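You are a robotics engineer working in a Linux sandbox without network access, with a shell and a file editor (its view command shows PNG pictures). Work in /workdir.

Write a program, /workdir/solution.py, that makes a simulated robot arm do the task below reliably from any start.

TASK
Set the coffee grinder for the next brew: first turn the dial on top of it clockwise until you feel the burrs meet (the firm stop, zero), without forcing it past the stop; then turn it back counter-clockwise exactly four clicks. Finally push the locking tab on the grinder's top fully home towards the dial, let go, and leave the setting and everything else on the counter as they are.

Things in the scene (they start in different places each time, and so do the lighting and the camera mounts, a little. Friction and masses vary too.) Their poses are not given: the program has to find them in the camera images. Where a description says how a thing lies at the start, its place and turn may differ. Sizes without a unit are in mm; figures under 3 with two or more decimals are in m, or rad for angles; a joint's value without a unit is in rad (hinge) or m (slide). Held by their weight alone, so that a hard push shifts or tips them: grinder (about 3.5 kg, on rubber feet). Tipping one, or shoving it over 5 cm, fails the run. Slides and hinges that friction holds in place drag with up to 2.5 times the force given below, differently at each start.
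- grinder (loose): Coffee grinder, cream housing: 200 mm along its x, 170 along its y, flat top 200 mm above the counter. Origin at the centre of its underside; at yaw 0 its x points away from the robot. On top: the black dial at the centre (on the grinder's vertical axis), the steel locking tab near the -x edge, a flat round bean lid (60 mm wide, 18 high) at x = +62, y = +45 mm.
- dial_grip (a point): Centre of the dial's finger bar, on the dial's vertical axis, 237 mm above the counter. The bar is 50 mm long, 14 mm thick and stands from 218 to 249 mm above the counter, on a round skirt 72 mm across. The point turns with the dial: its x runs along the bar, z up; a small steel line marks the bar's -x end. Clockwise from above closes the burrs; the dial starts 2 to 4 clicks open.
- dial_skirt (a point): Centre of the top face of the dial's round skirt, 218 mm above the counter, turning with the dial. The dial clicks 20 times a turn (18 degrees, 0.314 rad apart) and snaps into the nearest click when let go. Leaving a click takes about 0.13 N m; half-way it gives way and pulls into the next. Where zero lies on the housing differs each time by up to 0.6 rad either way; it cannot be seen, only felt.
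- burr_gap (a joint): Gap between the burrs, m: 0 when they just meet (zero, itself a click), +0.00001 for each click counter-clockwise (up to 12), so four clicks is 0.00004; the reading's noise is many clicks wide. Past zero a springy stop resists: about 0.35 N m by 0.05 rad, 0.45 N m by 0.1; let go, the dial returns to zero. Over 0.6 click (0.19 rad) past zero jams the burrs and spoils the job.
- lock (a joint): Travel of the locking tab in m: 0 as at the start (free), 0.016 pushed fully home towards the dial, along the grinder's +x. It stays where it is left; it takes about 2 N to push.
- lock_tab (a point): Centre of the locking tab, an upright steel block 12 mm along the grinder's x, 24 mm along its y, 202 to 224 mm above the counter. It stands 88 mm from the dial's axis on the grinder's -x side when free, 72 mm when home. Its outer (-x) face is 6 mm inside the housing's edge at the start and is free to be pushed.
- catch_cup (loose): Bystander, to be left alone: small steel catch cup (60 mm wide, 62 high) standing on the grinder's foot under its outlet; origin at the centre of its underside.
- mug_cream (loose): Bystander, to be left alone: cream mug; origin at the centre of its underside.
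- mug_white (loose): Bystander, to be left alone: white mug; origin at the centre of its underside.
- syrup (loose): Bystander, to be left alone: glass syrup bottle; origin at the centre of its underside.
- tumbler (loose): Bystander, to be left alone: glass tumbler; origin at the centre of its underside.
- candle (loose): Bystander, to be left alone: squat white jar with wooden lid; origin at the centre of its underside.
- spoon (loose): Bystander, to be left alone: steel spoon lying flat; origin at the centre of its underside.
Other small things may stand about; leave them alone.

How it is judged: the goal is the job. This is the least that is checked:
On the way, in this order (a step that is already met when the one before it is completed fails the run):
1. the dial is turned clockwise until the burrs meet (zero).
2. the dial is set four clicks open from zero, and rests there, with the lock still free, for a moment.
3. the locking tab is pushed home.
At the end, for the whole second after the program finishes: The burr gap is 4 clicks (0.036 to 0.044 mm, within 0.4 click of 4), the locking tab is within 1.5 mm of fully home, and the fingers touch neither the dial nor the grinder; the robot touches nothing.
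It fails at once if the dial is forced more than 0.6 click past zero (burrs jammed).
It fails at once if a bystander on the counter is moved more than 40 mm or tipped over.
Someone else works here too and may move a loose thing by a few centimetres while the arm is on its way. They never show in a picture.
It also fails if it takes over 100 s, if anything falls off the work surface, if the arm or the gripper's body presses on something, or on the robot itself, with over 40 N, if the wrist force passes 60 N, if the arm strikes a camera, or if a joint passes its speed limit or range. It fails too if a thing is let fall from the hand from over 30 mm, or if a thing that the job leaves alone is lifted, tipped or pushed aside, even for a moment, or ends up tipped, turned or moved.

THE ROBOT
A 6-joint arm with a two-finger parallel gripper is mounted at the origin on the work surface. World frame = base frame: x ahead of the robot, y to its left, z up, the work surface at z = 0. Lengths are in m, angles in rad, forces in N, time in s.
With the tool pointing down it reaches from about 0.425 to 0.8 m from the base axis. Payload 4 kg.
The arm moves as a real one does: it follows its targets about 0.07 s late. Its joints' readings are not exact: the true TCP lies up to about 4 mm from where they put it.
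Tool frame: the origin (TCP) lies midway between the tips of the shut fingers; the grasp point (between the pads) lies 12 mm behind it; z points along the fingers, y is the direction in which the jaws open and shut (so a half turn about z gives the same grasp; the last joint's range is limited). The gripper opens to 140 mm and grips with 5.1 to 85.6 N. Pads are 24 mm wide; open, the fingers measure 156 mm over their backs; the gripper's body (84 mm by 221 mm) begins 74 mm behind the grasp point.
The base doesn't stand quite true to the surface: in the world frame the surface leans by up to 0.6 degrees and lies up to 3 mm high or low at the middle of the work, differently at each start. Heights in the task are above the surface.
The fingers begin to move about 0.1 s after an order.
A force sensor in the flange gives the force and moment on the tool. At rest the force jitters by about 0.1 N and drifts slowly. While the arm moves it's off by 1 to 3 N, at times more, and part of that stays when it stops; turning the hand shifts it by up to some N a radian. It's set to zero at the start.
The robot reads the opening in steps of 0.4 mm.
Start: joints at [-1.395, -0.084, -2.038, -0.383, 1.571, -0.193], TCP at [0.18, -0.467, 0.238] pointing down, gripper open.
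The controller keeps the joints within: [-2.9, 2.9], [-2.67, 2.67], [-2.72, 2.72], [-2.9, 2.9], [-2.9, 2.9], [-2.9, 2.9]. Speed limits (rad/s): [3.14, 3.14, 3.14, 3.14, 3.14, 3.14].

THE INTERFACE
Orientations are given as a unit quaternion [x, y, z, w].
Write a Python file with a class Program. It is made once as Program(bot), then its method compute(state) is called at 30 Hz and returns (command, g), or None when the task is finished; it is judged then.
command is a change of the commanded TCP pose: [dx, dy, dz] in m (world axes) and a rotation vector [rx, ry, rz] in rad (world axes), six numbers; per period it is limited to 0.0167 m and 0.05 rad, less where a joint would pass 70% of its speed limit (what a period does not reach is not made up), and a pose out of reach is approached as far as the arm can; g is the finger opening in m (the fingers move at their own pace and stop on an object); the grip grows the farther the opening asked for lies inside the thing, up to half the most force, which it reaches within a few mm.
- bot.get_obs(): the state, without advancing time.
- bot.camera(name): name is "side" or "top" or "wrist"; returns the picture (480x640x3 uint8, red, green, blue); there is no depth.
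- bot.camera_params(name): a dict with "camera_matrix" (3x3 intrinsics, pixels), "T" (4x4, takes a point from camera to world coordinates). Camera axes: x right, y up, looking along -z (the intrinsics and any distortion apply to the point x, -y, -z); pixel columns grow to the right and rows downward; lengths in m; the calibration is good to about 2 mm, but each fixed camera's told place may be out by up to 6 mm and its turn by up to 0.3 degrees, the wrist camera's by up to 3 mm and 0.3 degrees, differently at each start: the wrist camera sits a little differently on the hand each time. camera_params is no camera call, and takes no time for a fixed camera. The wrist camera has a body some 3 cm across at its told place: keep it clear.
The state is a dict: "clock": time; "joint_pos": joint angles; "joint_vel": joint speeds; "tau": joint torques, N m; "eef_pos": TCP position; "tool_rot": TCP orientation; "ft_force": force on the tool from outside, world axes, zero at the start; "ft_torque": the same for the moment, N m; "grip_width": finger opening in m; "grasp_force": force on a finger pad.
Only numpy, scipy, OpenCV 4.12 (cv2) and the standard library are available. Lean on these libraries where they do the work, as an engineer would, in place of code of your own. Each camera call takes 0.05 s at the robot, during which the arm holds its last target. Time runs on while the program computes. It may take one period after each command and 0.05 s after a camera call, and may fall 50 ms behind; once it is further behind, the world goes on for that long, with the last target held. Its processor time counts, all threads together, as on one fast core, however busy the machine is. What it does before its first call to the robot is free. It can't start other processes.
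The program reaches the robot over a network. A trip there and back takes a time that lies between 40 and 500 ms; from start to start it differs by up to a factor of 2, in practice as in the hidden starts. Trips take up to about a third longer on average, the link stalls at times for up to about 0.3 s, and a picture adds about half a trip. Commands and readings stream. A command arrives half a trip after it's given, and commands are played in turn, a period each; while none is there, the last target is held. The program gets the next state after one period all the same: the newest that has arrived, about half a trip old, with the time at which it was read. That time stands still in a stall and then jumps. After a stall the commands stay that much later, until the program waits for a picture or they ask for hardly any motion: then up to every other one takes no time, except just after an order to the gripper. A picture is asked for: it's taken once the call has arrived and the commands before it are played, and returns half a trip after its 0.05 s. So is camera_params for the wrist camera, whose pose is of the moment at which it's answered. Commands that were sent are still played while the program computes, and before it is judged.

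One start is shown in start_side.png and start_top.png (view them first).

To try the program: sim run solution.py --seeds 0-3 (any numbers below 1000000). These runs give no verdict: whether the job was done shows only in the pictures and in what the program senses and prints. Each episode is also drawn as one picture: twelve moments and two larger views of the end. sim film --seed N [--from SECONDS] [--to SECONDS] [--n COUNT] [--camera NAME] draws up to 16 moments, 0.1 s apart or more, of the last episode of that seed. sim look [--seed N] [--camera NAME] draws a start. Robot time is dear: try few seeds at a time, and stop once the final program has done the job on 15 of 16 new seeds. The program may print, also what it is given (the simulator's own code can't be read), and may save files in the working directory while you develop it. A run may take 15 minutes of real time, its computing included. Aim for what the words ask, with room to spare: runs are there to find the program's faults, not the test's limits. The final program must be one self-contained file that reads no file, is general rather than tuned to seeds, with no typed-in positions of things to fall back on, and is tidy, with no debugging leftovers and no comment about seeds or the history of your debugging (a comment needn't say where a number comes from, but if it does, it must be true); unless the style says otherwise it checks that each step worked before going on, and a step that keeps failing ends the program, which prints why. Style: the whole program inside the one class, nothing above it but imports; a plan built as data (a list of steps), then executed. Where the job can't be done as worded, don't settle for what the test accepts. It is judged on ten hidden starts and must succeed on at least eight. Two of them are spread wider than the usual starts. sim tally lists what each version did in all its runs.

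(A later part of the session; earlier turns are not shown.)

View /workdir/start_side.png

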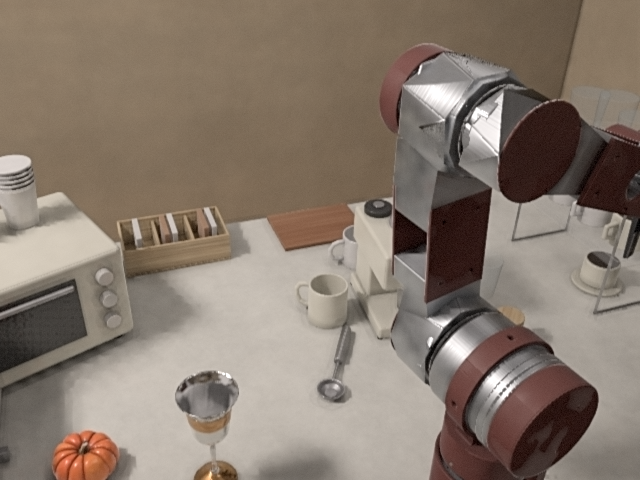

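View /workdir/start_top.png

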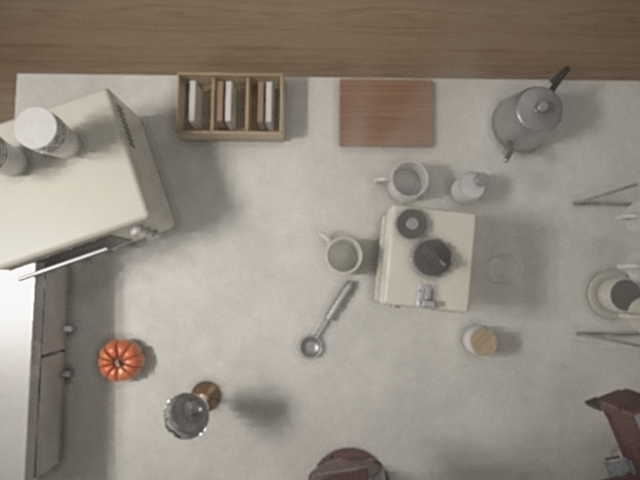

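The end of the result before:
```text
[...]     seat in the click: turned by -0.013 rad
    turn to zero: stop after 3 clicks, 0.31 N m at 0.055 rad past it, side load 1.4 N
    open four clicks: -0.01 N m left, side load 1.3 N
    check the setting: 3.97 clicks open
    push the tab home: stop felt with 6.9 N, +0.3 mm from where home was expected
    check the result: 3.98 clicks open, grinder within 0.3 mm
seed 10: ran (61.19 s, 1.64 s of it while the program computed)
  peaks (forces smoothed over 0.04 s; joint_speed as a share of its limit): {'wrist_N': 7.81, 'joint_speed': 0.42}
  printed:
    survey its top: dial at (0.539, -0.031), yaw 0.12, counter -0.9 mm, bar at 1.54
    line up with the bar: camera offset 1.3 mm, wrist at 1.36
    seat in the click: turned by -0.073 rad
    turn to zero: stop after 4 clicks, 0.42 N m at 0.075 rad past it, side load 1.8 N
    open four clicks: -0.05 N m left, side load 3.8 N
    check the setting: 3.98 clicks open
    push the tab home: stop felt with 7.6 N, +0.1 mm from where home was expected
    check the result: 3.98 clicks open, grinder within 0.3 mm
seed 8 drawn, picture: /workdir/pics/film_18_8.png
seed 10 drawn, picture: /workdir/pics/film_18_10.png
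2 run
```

```bash
cd /workdir; sed -n 1,300p solution.py; awk 'length>120' solution.py
```

```text
from collections import Counter, namedtuple

import cv2
import numpy as np
from scipy.ndimage import gaussian_filter1d, map_coordinates
from scipy.optimize import least_squares
from scipy.spatial.transform import Rotation


class Program:
    """Zeroes the grinder's dial by feel, opens it four clicks and pushes the locking tab home.

    Steps are generators that yield one robot command per period. Whenever a contact is
    expected, the hand moves a safe amount, waits for the reading and only then moves on,
    so that network delay cannot carry it through a stop. Units: m, rad, N, s.
    """

    class Failed(Exception):
        """A step's check did not pass."""

    # After a failure `undo` takes the hand clear and the plan resumes at the step `resume`.
    Step = namedtuple("Step", "name action undo resume")
    View = namedtuple("View", "image matrix pose")  # the image holds log brightness
    TRIES = 3

    # Robot
    RATE = 30
    WRIST_LIMIT = 2.85
    FINGER_HALF_WIDTH = 0.012
    WIDE, AROUND_BAR, NEAR_BAR, SQUEEZE, SHUT = 0.14, 0.09, 0.018, 0.010, 0.0
    WORK_CENTRE, WORK_REACH = np.array([0.6, 0.0]), 0.35

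    # Grinder, in its own frame
    HOUSING_HALF = np.array([0.100, 0.085])
    SKIRT_Z, SKIRT_RADIUS = 0.218, 0.035  # the skirt's outline as the camera sees it
    LID_AT, LID_RIM_Z, LID_RADIUS, KNOB_RADIUS = np.array([0.062, 0.045]), 0.213, 0.029, 0.012
    BAR_TOP_Z, BAR_THICKNESS = 0.249, 0.014
    TAB_FACE_FREE, TAB_FACE_HOME = -0.094, -0.078
    CLICK, MOST_CLICKS, SETTING = np.pi / 10, 12, 4

    # Fingertip heights above the counter
    TRAVEL_Z, SURVEY_Z, HOVER_Z, GRIP_Z, PUSH_Z = 0.36, 0.32, 0.275, 0.228, 0.211

    # Feeling
    PROBES = (0.055, 0.075, 0.10)  # turns past a click at which the stop is felt for
    CLICK_STIFFNESS, SEATED_TORQUE = 4.0, 0.025  # N m per rad near a click's centre; N m
    STOP_TORQUE, MOST_TORQUE, MOST_FORCE = 0.25, 0.5, 12.0
    GIVE = 0.00002  # how far the gripping hand yields per newton on it, at each reading
    TAB_DRAG, TAB_STOP_RISE, TAB_CREEP = (2.0, 5.0), 2.5, 0.00015

    def __init__(self, bot):
        self.bot = bot
        wrist = bot.camera_params("wrist")
        self.state = bot.get_obs()
        self.wrist_matrix = wrist["camera_matrix"]
        self.mount = np.linalg.inv(self.tool_pose()) @ wrist["T"]

        self.hand = 0.0  # commanded yaw of the tool, not wrapped
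        self.adopt_pose()
        self.opening = self.WIDE
        self.park = (self.pos[:2], self.hand)
        self.tare, self.tare_yaw, self.tare_slope = np.zeros(6), self.hand, np.zeros(6)

        self.centre = self.yaw = None  # the grinder's axis and heading
        self.lift = 0.0                # the counter's height under it
        self.bar = self.zero = None    # the bar's heading: as last seen, and at zero
        self.zero_hand = None          # the hand's yaw when it holds the dial at zero
        self.pivot = None              # where the gripping hand turns: x, y and height

        self.plan = [
            self.Step("find the grinder", self.find_grinder, self.return_to_park, "find the grinder"),
            self.Step("survey its top", self.survey, self.return_to_park, "find the grinder"),
            self.Step("line up with the bar", self.line_up, self.let_go, "survey its top"),
            self.Step("grip the bar", self.grip_bar, self.let_go, "survey its top"),
            self.Step("seat in the click", self.seat_in_click, self.let_go, "survey its top"),
            self.Step("turn to zero", self.turn_to_zero, self.let_go, "survey its top"),
            self.Step("open four clicks", self.open_clicks, self.let_go, "survey its top"),
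            self.Step("let go of the dial", self.let_go, self.let_go, "let go of the dial"),
            self.Step("check the setting", self.check_setting, self.let_go, "survey its top"),
            self.Step("get behind the tab", self.get_behind_tab, self.rise, "check the setting"),
            self.Step("push the tab home", self.push_tab, self.leave_tab, "check the setting"),
            self.Step("leave the tab", self.leave_tab, self.rise, "leave the tab"),
            self.Step("check the result", self.check_result, self.rise, "check the result"),
        ]
        self.script = self.execute()

    def compute(self, state):
        self.state = state
        return next(self.script, None)

    def execute(self):
        names = [step.name for step in self.plan]
        failures = Counter()
        index = 0
        while index < len(self.plan):
            step = self.plan[index]
            try:
                outcome = yield from step.action()
            except self.Failed as reason:
                failures[step.name] += 1
                print(f"{step.name}: FAILED, {reason}")
                try:
                    yield from step.undo()
                except self.Failed as stuck:
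                    print(f"Giving up: cannot back out of '{step.name}', {stuck}")
                    return
                if failures[step.name] == self.TRIES:
                    print(f"Giving up: '{step.name}' failed {self.TRIES} times, {reason}")
                    return
                index = names.index(step.resume)
            else:
                if outcome:
                    print(f"{step.name}: {outcome}")
                index += 1

    def require(self, condition, reason):
        if not condition:
            raise self.Failed(reason)

    # ---- Steps ----

    def find_grinder(self):
        self.centre, self.yaw = self.match_top(
            self.look("top"), self.WORK_CENTRE, self.WORK_REACH, np.arange(-1.6, 1.61, 0.08))
        yield from self.move(self.pos[:2], self.TRAVEL_Z, self.hand)
        yield from self.swing(self.centre, self.SURVEY_Z, self.yaw)

    def survey(self):
        """Measures the grinder from straight above, following it if it has been moved."""
        self.opening = self.WIDE
        for _ in range(self.TRIES):
            yield from self.go(self.centre, self.SURVEY_Z, self.yaw)
            view = self.look("wrist")
            self.match_nearby(view)
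            if np.linalg.norm(self.centre - self.pos[:2]) < 0.02:
                break
        radius = self.measure_top(view)
        camera_z = view.pose[2, 3]
        distance = (camera_z - self.SKIRT_Z - self.lift) * self.SKIRT_RADIUS / radius
        lift = camera_z - distance - self.SKIRT_Z
        self.require(abs(lift) < 0.015, "the dial is not at its known height")
        self.lift = lift
        return (f"dial at ({self.centre[0]:.3f}, {self.centre[1]:.3f}), yaw {self.yaw:.2f}, "
                f"counter {lift * 1000:+.1f} mm, bar at {self.bar:.2f}")

    def line_up(self):
        """Views the dial from two turns of the wrist; their disagreement is the camera's offset."""
        middle = self.bar - self.CLICK
        if self.zero is not None:
            middle = self.bar + self.wrap(self.zero + self.SETTING * self.CLICK / 2 - self.bar)
        flip = np.pi * round(self.wrist_angle(middle) / np.pi)
        grip_yaw = self.bar + flip
        other_yaw = grip_yaw + (1.2 if middle > self.bar else -1.2)
        centres, wrenches = [], []
        for yaw in (other_yaw, grip_yaw):
            wrenches.append((yield from self.go(self.centre, self.HOVER_Z, yaw)))
            view = self.look("wrist")
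            centres.append(self.refind_dial(view, 0.010))
        offset = np.linalg.solve(self.turn2d(other_yaw) - self.turn2d(grip_yaw), centres[0] - centres[1])
        self.require(np.linalg.norm(offset) < 0.008, "the two views of the dial disagree")
        self.bar = self.find_line(view, centres[1])
        correction = -self.turn2d(grip_yaw) @ offset
        self.mount[:3, 3] += self.tool_pose()[:3, :3].T @ np.r_[correction, 0]
        self.centre = centres[1] + correction
        self.tare_slope = (wrenches[0] - wrenches[1]) / (other_yaw - grip_yaw)
        self.set_tare(wrenches[1])
        return f"camera offset {np.linalg.norm(offset) * 1000:.1f} mm, wrist at {self.wrist_angle(grip_yaw):.2f}"

    def grip_bar(self):
        self.opening = self.AROUND_BAR
        yaw = self.hand + self.wrap(2 * (self.bar - self.hand)) / 2
        yield from self.move(self.centre, self.GRIP_Z, yaw, speed=0.03, guarded=True)
        yield from self.feel()
        self.refind_dial(self.look("wrist"), 0.003)
        self.opening = self.NEAR_BAR
        self.tare = self.tare + (yield from self.feel(0.7))
        self.opening, self.pivot = self.SQUEEZE, np.r_[self.centre, self.GRIP_Z]
        yield from self.hold_dial(0.4)

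    def seat_in_click(self):
        """Turns with the dial's pull until it vanishes, which fixes where the clicks lie."""
        start = self.hand
        wrench = yield from self.hold_dial(0)
        for _ in range(5):
            if abs(wrench[5]) < self.SEATED_TORQUE:
                self.bar += self.hand - start
                return f"turned by {self.hand - start:+.3f} rad"
            wrench = yield from self.turn_dial(self.hand + np.clip(wrench[5] / self.CLICK_STIFFNESS, -0.03, 0.03))
        raise self.Failed("the dial keeps pulling on the fingers")

    def turn_to_zero(self):
        """Goes clockwise click by click, leaning a little past each to tell a click from the stop."""
        start = self.hand
        for clicks in range(self.MOST_CLICKS + 1):
            notch = start - clicks * self.CLICK
            for lean in self.PROBES:
                wrench = yield from self.turn_dial(notch - lean)
                if wrench[5] > self.STOP_TORQUE:
                    self.zero, self.zero_hand = self.bar - clicks * self.CLICK, notch
                    return (f"stop after {clicks} clicks, {wrench[5]:.2f} N m at {lean} rad past it, "
                            f"side load {np.linalg.norm(wrench[:2]):.1f} N")
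        raise self.Failed("no stop was felt")

    def open_clicks(self):
        for clicks in range(1, self.SETTING + 1):
            wrench = yield from self.turn_dial(self.zero_hand + clicks * self.CLICK)
            self.require(abs(wrench[5]) < self.STOP_TORQUE, "the dial resists opening")
        return f"{wrench[5]:+.2f} N m left, side load {np.linalg.norm(wrench[:2]):.1f} N"

    def let_go(self):
        self.opening = max(self.opening, self.AROUND_BAR)
        yield from self.settle(0.4)
        self.require(self.state["grip_width"] > 2 * self.BAR_THICKNESS, "the fingers do not open")
        yield from self.rise()

    def check_setting(self):
        self.opening = self.WIDE
        yield from self.go(self.centre, self.HOVER_Z, self.yaw)
        view = self.look("wrist")
        self.match_nearby(view)
        self.measure_top(view)
        return self.read_setting()

    def get_behind_tab(self):
        self.opening = self.SHUT
        start = self.push_point(self.TAB_FACE_FREE - 0.010)
        self.set_tare((yield from self.go(start, self.HOVER_Z, self.yaw)))
        self.require(self.state["grip_width"] < 0.002, "the fingers do not shut")
        self.refind_dial(self.look("wrist"), 0.004)
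        yield from self.move(start, self.PUSH_Z, self.yaw, speed=0.035, guarded=True)
        self.tare = self.tare + (yield from self.feel(0.3))

    def push_tab(self):
        """Slides the tab nearly home, then creeps on until the force rises above its drag."""
        firm = None
        for beyond in np.arange(-0.0012, 0.003, self.TAB_CREEP):
            yield from self.move(self.push_point(self.TAB_FACE_HOME + beyond), self.PUSH_Z, self.yaw,
                                 speed=0.008, least=0.1, guarded=True)
            push = -(yield from self.feel())[:2] @ self.heading(self.yaw)
            firm = firm or np.clip(push, *self.TAB_DRAG) + self.TAB_STOP_RISE
            if push > firm:
                miss = (self.state["eef_pos"][:2] - self.push_point(self.TAB_FACE_HOME)) @ self.heading(self.yaw)
                return f"stop felt with {push:.1f} N, {miss * 1000:+.1f} mm from where home was expected"
        raise self.Failed("no stop was felt behind the tab")

    def leave_tab(self):
        yield from self.move(self.pos[:2] - 0.008 * self.heading(self.yaw), self.PUSH_Z, self.hand, least=0.6)
        yield from self.rise()

    def check_result(self):
        self.opening = self.WIDE
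        yield from self.go(self.centre - 0.04 * self.heading(self.yaw), self.HOVER_Z, self.yaw)
        view = self.look("wrist")
        centre = self.refind_dial(view, 0.010)
        self.bar = self.find_line(view, centre)
        return f"{self.read_setting()}, grinder within {np.linalg.norm(centre - self.centre) * 1000:.1f} mm"

    def rise(self):
        yield from self.move(self.pos[:2], max(self.HOVER_Z, self.pos[2] - self.lift), self.hand, speed=0.06)

    def return_to_park(self):
        """Takes the arm out of the top camera's view."""
        yield from self.move(self.pos[:2], self.TRAVEL_Z, self.hand)
        yield from self.swing(self.park[0], self.TRAVEL_Z, self.park[1])

    # ---- Parts shared by the steps ----

    def turn_dial(self, yaw):
        self.require(abs(self.wrist_angle(yaw)) < self.WRIST_LIMIT, "the wrist cannot turn that far")
        yield from self.move(self.pivot[:2], self.pivot[2], yaw, turn_speed=0.45, least=0.2, guarded=True)
        return (yield from self.hold_dial())

    def hold_dial(self, wait=0.15):
        """Checks the grip and returns its load; the next turn yields to the force."""
        wrench = yield from self.feel(wait)
        self.require(abs(self.state["grip_width"] - self.BAR_THICKNESS) < 0.002 and self.state["grasp_force"] > 15,
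                     "the bar is not held between the pads")
        self.pivot = self.pivot + self.GIVE * wrench[:3]
        return wrench

    def read_setting(self):
        clicks = self.wrap(self.bar - self.zero) / self.CLICK
        self.require(abs(clicks - self.SETTING) < 0.35, f"the dial stands {clicks:.2f} clicks open")
        return f"{clicks:.2f} clicks open"

    def push_point(self, face):
        """Where the TCP is when the shut fingers' edge lies at `face` along the grinder's x."""
        return self.centre + (face - self.FINGER_HALF_WIDTH) * self.heading(self.yaw)

    def wrist_angle(self, yaw):
        """The last joint's angle for a yaw of the downward tool, at the present place."""
        return self.state["joint_pos"][5] + self.wrap(self.tool_yaw() - self.hand) + self.hand - yaw

    def tool_pose(self):
        pose = np.eye(4)
        pose[:3, :3] = Rotation.from_quat(self.state["tool_rot"]).as_matrix()
        pose[:3, 3] = self.state["eef_pos"]
        return pose

    def tool_yaw(self):
```

```bash
cd /workdir; sim run solution.py --seeds 300-307
```

```text
seed 300: ran (52.97 s, 1.68 s of it while the program computed)
  peaks (forces smoothed over 0.04 s; joint_speed as a share of its limit): {'wrist_N': 7.78, 'joint_speed': 0.41}
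  printed:
    survey its top: dial at (0.566, -0.064), yaw 0.33, counter -0.8 mm, bar at 1.49
    line up with the bar: camera offset 3.1 mm, wrist at -1.77
    seat in the click: turned by +0.009 rad
    turn to zero: stop after 2 clicks, 0.30 N m at 0.055 rad past it, side load 0.5 N
    open four clicks: +0.02 N m left, side load 3.7 N
    check the setting: 3.93 clicks open
    push the tab home: stop felt with 6.4 N, +0.0 mm from where home was expected
    check the result: 3.96 clicks open, grinder within 0.4 mm
seed 301: ran (57.48 s, 1.76 s of it while the program computed)
  peaks (forces smoothed over 0.04 s; joint_speed as a share of its limit): {'wrist_N': 6.81, 'joint_speed': 0.42}
  printed:
    survey its top: dial at (0.568, -0.059), yaw 0.38, counter -3.8 mm, bar at 2.10
    line up with the bar: camera offset 0.4 mm, wrist at 0.77
    seat in the click: turned by -0.010 rad
    turn to zero: stop after 4 clicks, 0.31 N m at 0.055 rad past it, side load 0.6 N
    open four clicks: -0.00 N m left, side load 0.3 N
    check the setting: 3.97 clicks open
    push the tab home: stop felt with 6.3 N, +0.2 mm from where home was expected
    check the result: 4.00 clicks open, grinder within 0.4 mm
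seed 302: ran (55.45 s, 1.79 s of it while the program computed)
  peaks (forces smoothed over 0.04 s; joint_speed as a share of its limit): {'wrist_N': 7.96, 'joint_speed': 0.42}
  printed:
    survey its top: dial at (0.494, 0.091), yaw 0.46, counter -1.4 mm, bar at 1.94
    line up with the bar: camera offset 2.6 mm, wrist at 1.19
    seat in the click: turned by +0.000 rad
    turn to zero: stop after 3 clicks, 0.27 N m at 0.055 rad past it, side load 2.0 N
    open four clicks: -0.02 N m left, side load 1.5 N
    check the setting: 3.89 clicks open
    push the tab home: stop felt with 6.6 N, -0.0 mm from where home was expected
    check the result: 4.07 clicks open, grinder within 2.3 mm
seed 303: ran (57.39 s, 1.51 s of it while the program computed)
  peaks (forces smoothed over 0.04 s; joint_speed as a share of its limit): {'wrist_N': 5.54, 'joint_speed': 0.42}
  printed:
    survey its top: dial at (0.537, 0.022), yaw 0.37, counter -2.2 mm, bar at 2.13
    line up with the bar: camera offset 3.7 mm, wrist at 0.87
    seat in the click: turned by -0.015 rad
    turn to zero: stop after 4 clicks, 0.32 N m at 0.055 rad past it, side load 1.4 N
    open four clicks: +0.01 N m left, side load 2.9 N
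    check the setting: 3.89 clicks open
    push the tab home: stop felt with 5.0 N, +0.1 mm from where home was expected
    check the result: 3.94 clicks open, grinder within 0.4 mm
seed 304: ran (53.4 s, 2.1 s of it while the program computed)
  peaks (forces smoothed over 0.04 s; joint_speed as a share of its limit): {'wrist_N': 9.91, 'joint_speed': 0.41}
  printed:
    survey its top: dial at (0.529, -0.076), yaw 0.09, counter -2.9 mm, bar at 1.48
    line up with the bar: camera offset 2.8 mm, wrist at -1.80
    seat in the click: turned by +0.000 rad
    turn to zero: stop after 4 clicks, 0.27 N m at 0.055 rad past it, side load 1.6 N
    open four clicks: -0.03 N m left, side load 3.9 N
    check the setting: 3.95 clicks open
    push the tab home: stop felt with 6.2 N, +0.1 mm from where home was expected
    check the result: 3.98 clicks open, grinder within 0.3 mm
seed 305: ran (56.66 s, 1.97 s of it while the program computed)
  peaks (forces smoothed over 0.04 s; joint_speed as a share of its limit): {'wrist_N': 7.59, 'joint_speed': 0.42}
  printed:
    survey its top: dial at (0.530, -0.150), yaw -0.04, counter -5.6 mm, bar at 1.59
    line up with the bar: camera offset 2.4 mm, wrist at 1.10
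    seat in the click: turned by -0.010 rad
    turn to zero: stop after 4 clicks, 0.33 N m at 0.055 rad past it, side load 1.6 N
    open four clicks: -0.00 N m left, side load 2.3 N
    check the setting: 3.94 clicks open
    push the tab home: stop felt with 7.6 N, -0.0 mm from where home was expected
    check the result: 3.98 clicks open, grinder within 0.4 mm
seed 306: ran (61.18 s, 1.99 s of it while the program computed)
  peaks (forces smoothed over 0.04 s; joint_speed as a share of its limit): {'wrist_N': 7.23, 'joint_speed': 0.41}
  printed:
    survey its top: dial at (0.511, -0.111), yaw 0.13, counter -1.9 mm, bar at 1.92
    line up with the bar: camera offset 2.5 mm, wrist at 0.82
    seat in the click: turned by -0.010 rad
    turn to zero: stop after 4 clicks, 0.35 N m at 0.055 rad past it, side load 1.2 N
    open four clicks: +0.01 N m left, side load 2.7 N
    check the setting: 3.91 clicks open
    push the tab home: stop felt with 7.0 N, +0.4 mm from where home was expected
    check the result: 3.97 clicks open, grinder within 0.4 mm
seed 307: ran (55.45 s, 2.07 s of it while the program computed)
  peaks (forces smoothed over 0.04 s; joint_speed as a share of its limit): {'wrist_N': 8.3, 'joint_speed': 0.41}
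  printed:
    survey its top: dial at (0.502, -0.127), yaw -0.39, counter -2.6 mm, bar at 1.37
    line up with the bar: camera offset 5.1 mm, wrist at -1.80
    seat in the click: turned by -0.009 rad
    turn to zero: stop after 4 clicks, 0.31 N m at 0.055 rad past it, side load 0.9 N
    open four clicks: -0.01 N m left, side load 3.5 N
    check the setting: 4.01 clicks open
    push the tab home: stop felt with 7.5 N, +0.2 mm from where home was expected
    check the result: 4.05 clicks open, grinder within 0.2 mm
seed 300 drawn, picture: /workdir/pics/film_26_300.png
seed 301 drawn, picture: /workdir/pics/film_26_301.png
seed 302 drawn, picture: /workdir/pics/film_26_302.png
seed 303 drawn, picture: /workdir/pics/film_26_303.png
seed 304 drawn, picture: /workdir/pics/film_26_304.png
seed 305 drawn, picture: /workdir/pics/film_26_305.png
seed 306 drawn, picture: /workdir/pics/film_26_306.png
seed 307 drawn, picture: /workdir/pics/film_26_307.png
8 run
```

```bash
cd /workdir; mv dev/d_* dev/a; cat solution.py dbg.py > run_dbg.py; sim run run_dbg.py --seeds 302 | tail -5
cat > t6.py <<'E'
import pickle,glob,cv2,numpy as np,sys
import solution
from solution import Program
np.set_printoptions(precision=2,suppress=True,linewidth=170)
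P=Program.__new__(Program)
last={}
ls=solution.least_squares
def spy(f,*a,**k):
    r=ls(f,*a,**k); last['pts']=f.__closure__[0].cell_contents; last['res']=r.fun; return r
solution.least_squares=spy
log,shots=pickle.load(open(sys.argv[1],'rb')); row=[]
for n,v,c,yaw,lift,t in shots[1:]:
    v=P.View(*v); P.lift=lift
    vote=P.vote_rim(v,c,.035,.218); cc,r=P.fit_rim(v,c,.035,.218)
    print(round(t,1),vote*1e3,cc*1e3,round(r*1e3,2),len(last['res']),np.mean(abs(last['res'])<.0005).round(2))
    im=cv2.cvtColor(np.clip((np.nan_to_num(P.sample(v,c+P.grid(.048,.0002),.218))-2.8)*100,0,255).astype('u1'),cv2.COLOR_GRAY2BGR)
    for p,d in zip(last['pts'],last['res']): cv2.circle(im,tuple(np.round((p-c+.048)/.0002).astype(int)),1,(0,255,0) if abs(d)<.0005 else (0,0,255),-1)
    row.append(im)
while len(row)%4: row.append(row[0]*0)
cv2.imwrite('m.png',np.vstack([np.hstack(row[i:i+4]) for i in range(0,len(row),4)]))
E
python3 t6.py dev/d_*
```

View /workdir/m.png

```text
    check the setting: 3.89 clicks open
    push the tab home: stop felt with 6.6 N, -0.0 mm from where home was expected
    check the result: 4.07 clicks open, grinder within 2.3 mm
seed 302 drawn, picture: /workdir/pics/film_27_302.png
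1 run
7.9 [494.  91.  35.] [493.7   90.77] 34.82 124 0.67
13.2 [495.2   95.27  35.  ] [495.29  95.43] 34.93 125 0.78
16.0 [492.7   94.27  35.  ] [492.67  94.23] 34.95 117 0.93
18.3 [494.86  92.42  35.  ] [494.94  92.73] 34.89 108 0.94
37.5 [494.86  93.42  35.  ] [494.84  93.18] 34.95 127 0.81
39.7 [494.84  92.18  35.  ] [494.68  92.03] 35.02 88 0.89
54.0 [495.84  90.68  36.58] [495.4   90.95] 36.51 161 0.57
```

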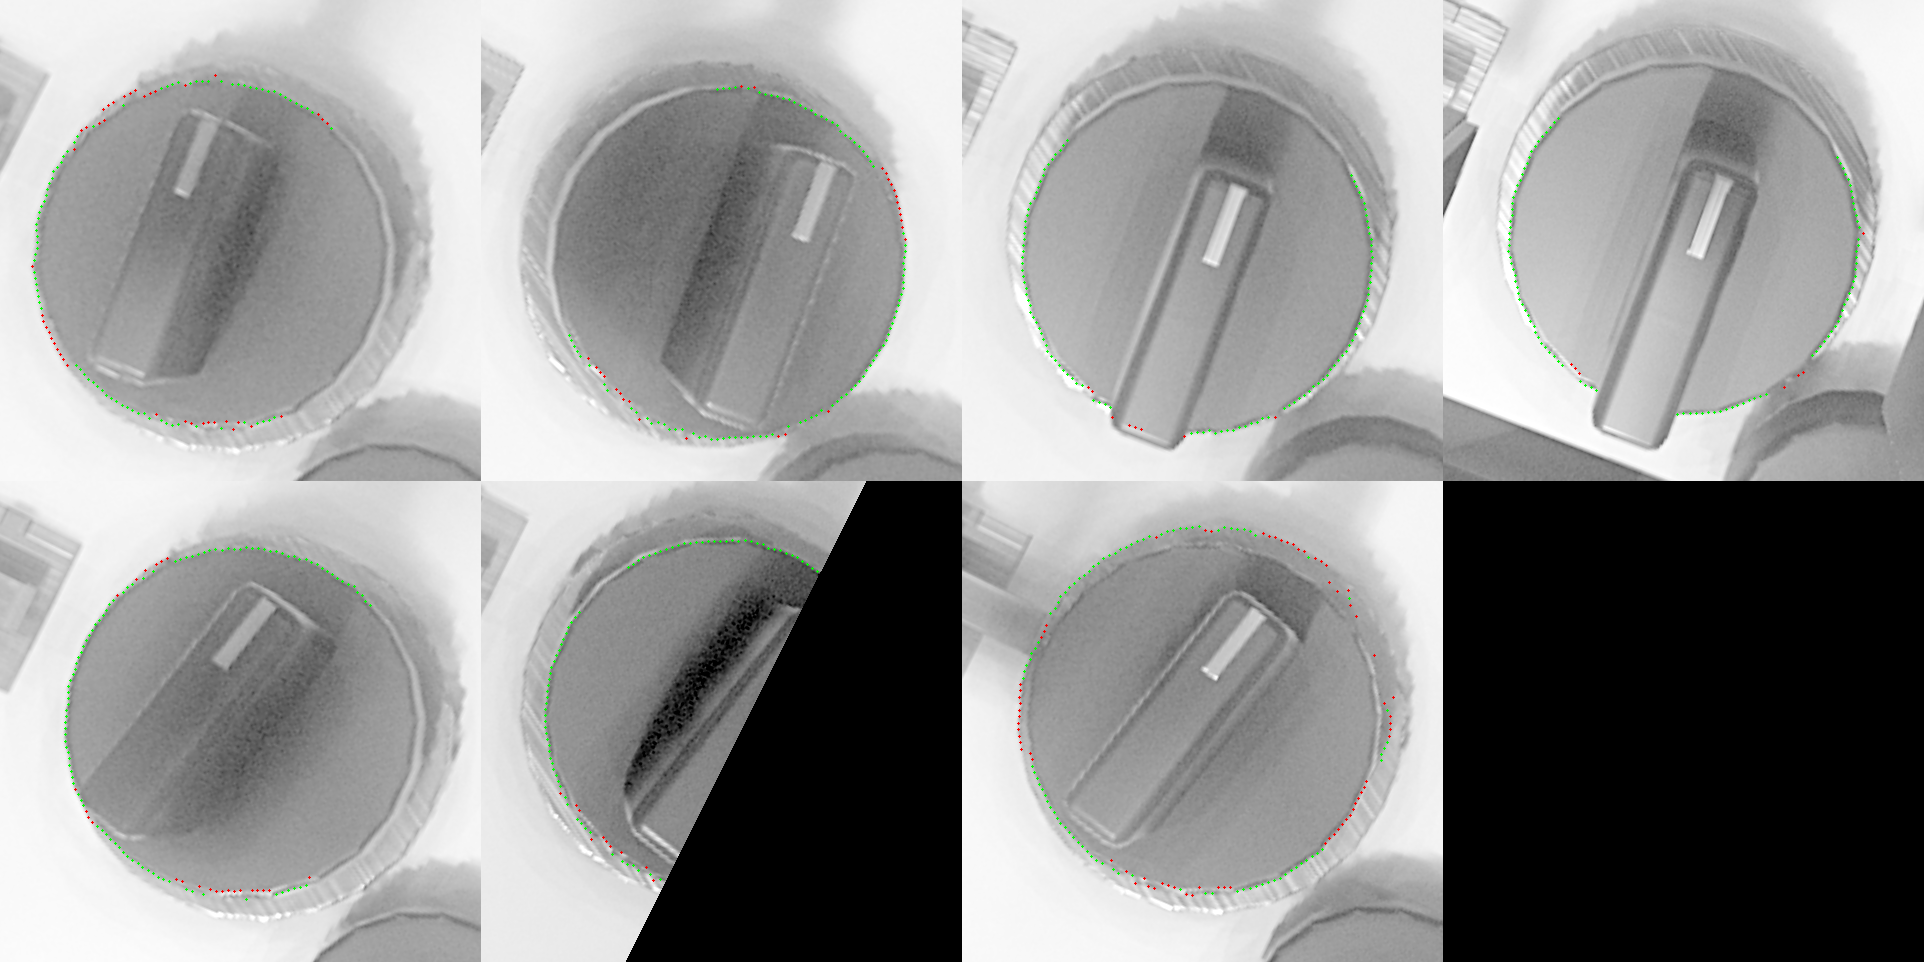

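```bash
cd /workdir; mv dev/d_* dev/a; cat > t7.py <<'E'
import pickle,glob,cv2,numpy as np,sys
from solution import Program
np.set_printoptions(precision=2,suppress=True,linewidth=170)
P=Program.__new__(Program)
S=[]
for f in sorted(glob.glob('dev/a/d_*')):
    log,sh=pickle.load(open(f,'rb')); S.append((f,sh[1][1],sh[2][2],sh[2][3]))
for f in glob.glob('dev/e1_*'):
    log,sh=pickle.load(open(f,'rb')); P.lift=0; c,y=P.match_top(P.View(*sh[0][1]),P.WORK_CENTRE,.35,np.arange(-1,1,.08)); S.append((f,sh[1][1],c,y))
for f,v,c,y in S:
    v=P.View(*v); P.lift=0; c,y=P.match_top(v,c,.08,y+np.arange(-.3,.31,.1))
    l,rl=P.fit_rim(v,c+P.turn2d(y)@P.LID_AT,.029,.213); d,rd=P.fit_rim(v,c,.035,.218)
    h=v.pose[2,3]-.218
    print(f,np.array([rd,rl,np.linalg.norm(l-d)])*1e3,'lifts',h*1e3*(1-np.array([.035/rd,.029/rl,.07661/np.linalg.norm(l-d)])))
E
python3 t7.py
```

```text
dev/a/d_0.495_0.093.pkl [34.82 28.9  76.28] lifts [-1.46 -0.98 -1.23]
dev/a/d_0.508_0.109.pkl [35.53 29.39 77.06] lifts [4.23 3.72 1.65]
dev/a/d_0.516_-0.018.pkl [35.02 28.98 76.04] lifts [ 0.17 -0.24 -2.12]
dev/a/d_0.527_0.094.pkl [34.92 28.87 75.94] lifts [-0.68 -1.25 -2.48]
dev/a/d_0.535_0.073.pkl [34.57 28.68 75.58] lifts [-3.56 -3.18 -3.85]
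dev/a/d_0.540_-0.032.pkl [34.89 28.85 75.78] lifts [-0.9  -1.45 -3.08]
dev/a/d_0.541_-0.012.pkl [34.71 28.92 76.23] lifts [-2.38 -0.78 -1.42]
dev/a/d_0.584_0.079.pkl [35.15 29.13 76.39] lifts [ 1.19  1.25 -0.82]
dev/e1_0.575_0.085.pkl [34.65 28.87 75.7 ] lifts [-2.93 -1.32 -3.53]
dev/e1_0.531_-0.137.pkl [34.56 28.78 75.52] lifts [-3.58 -2.15 -4.11]
```

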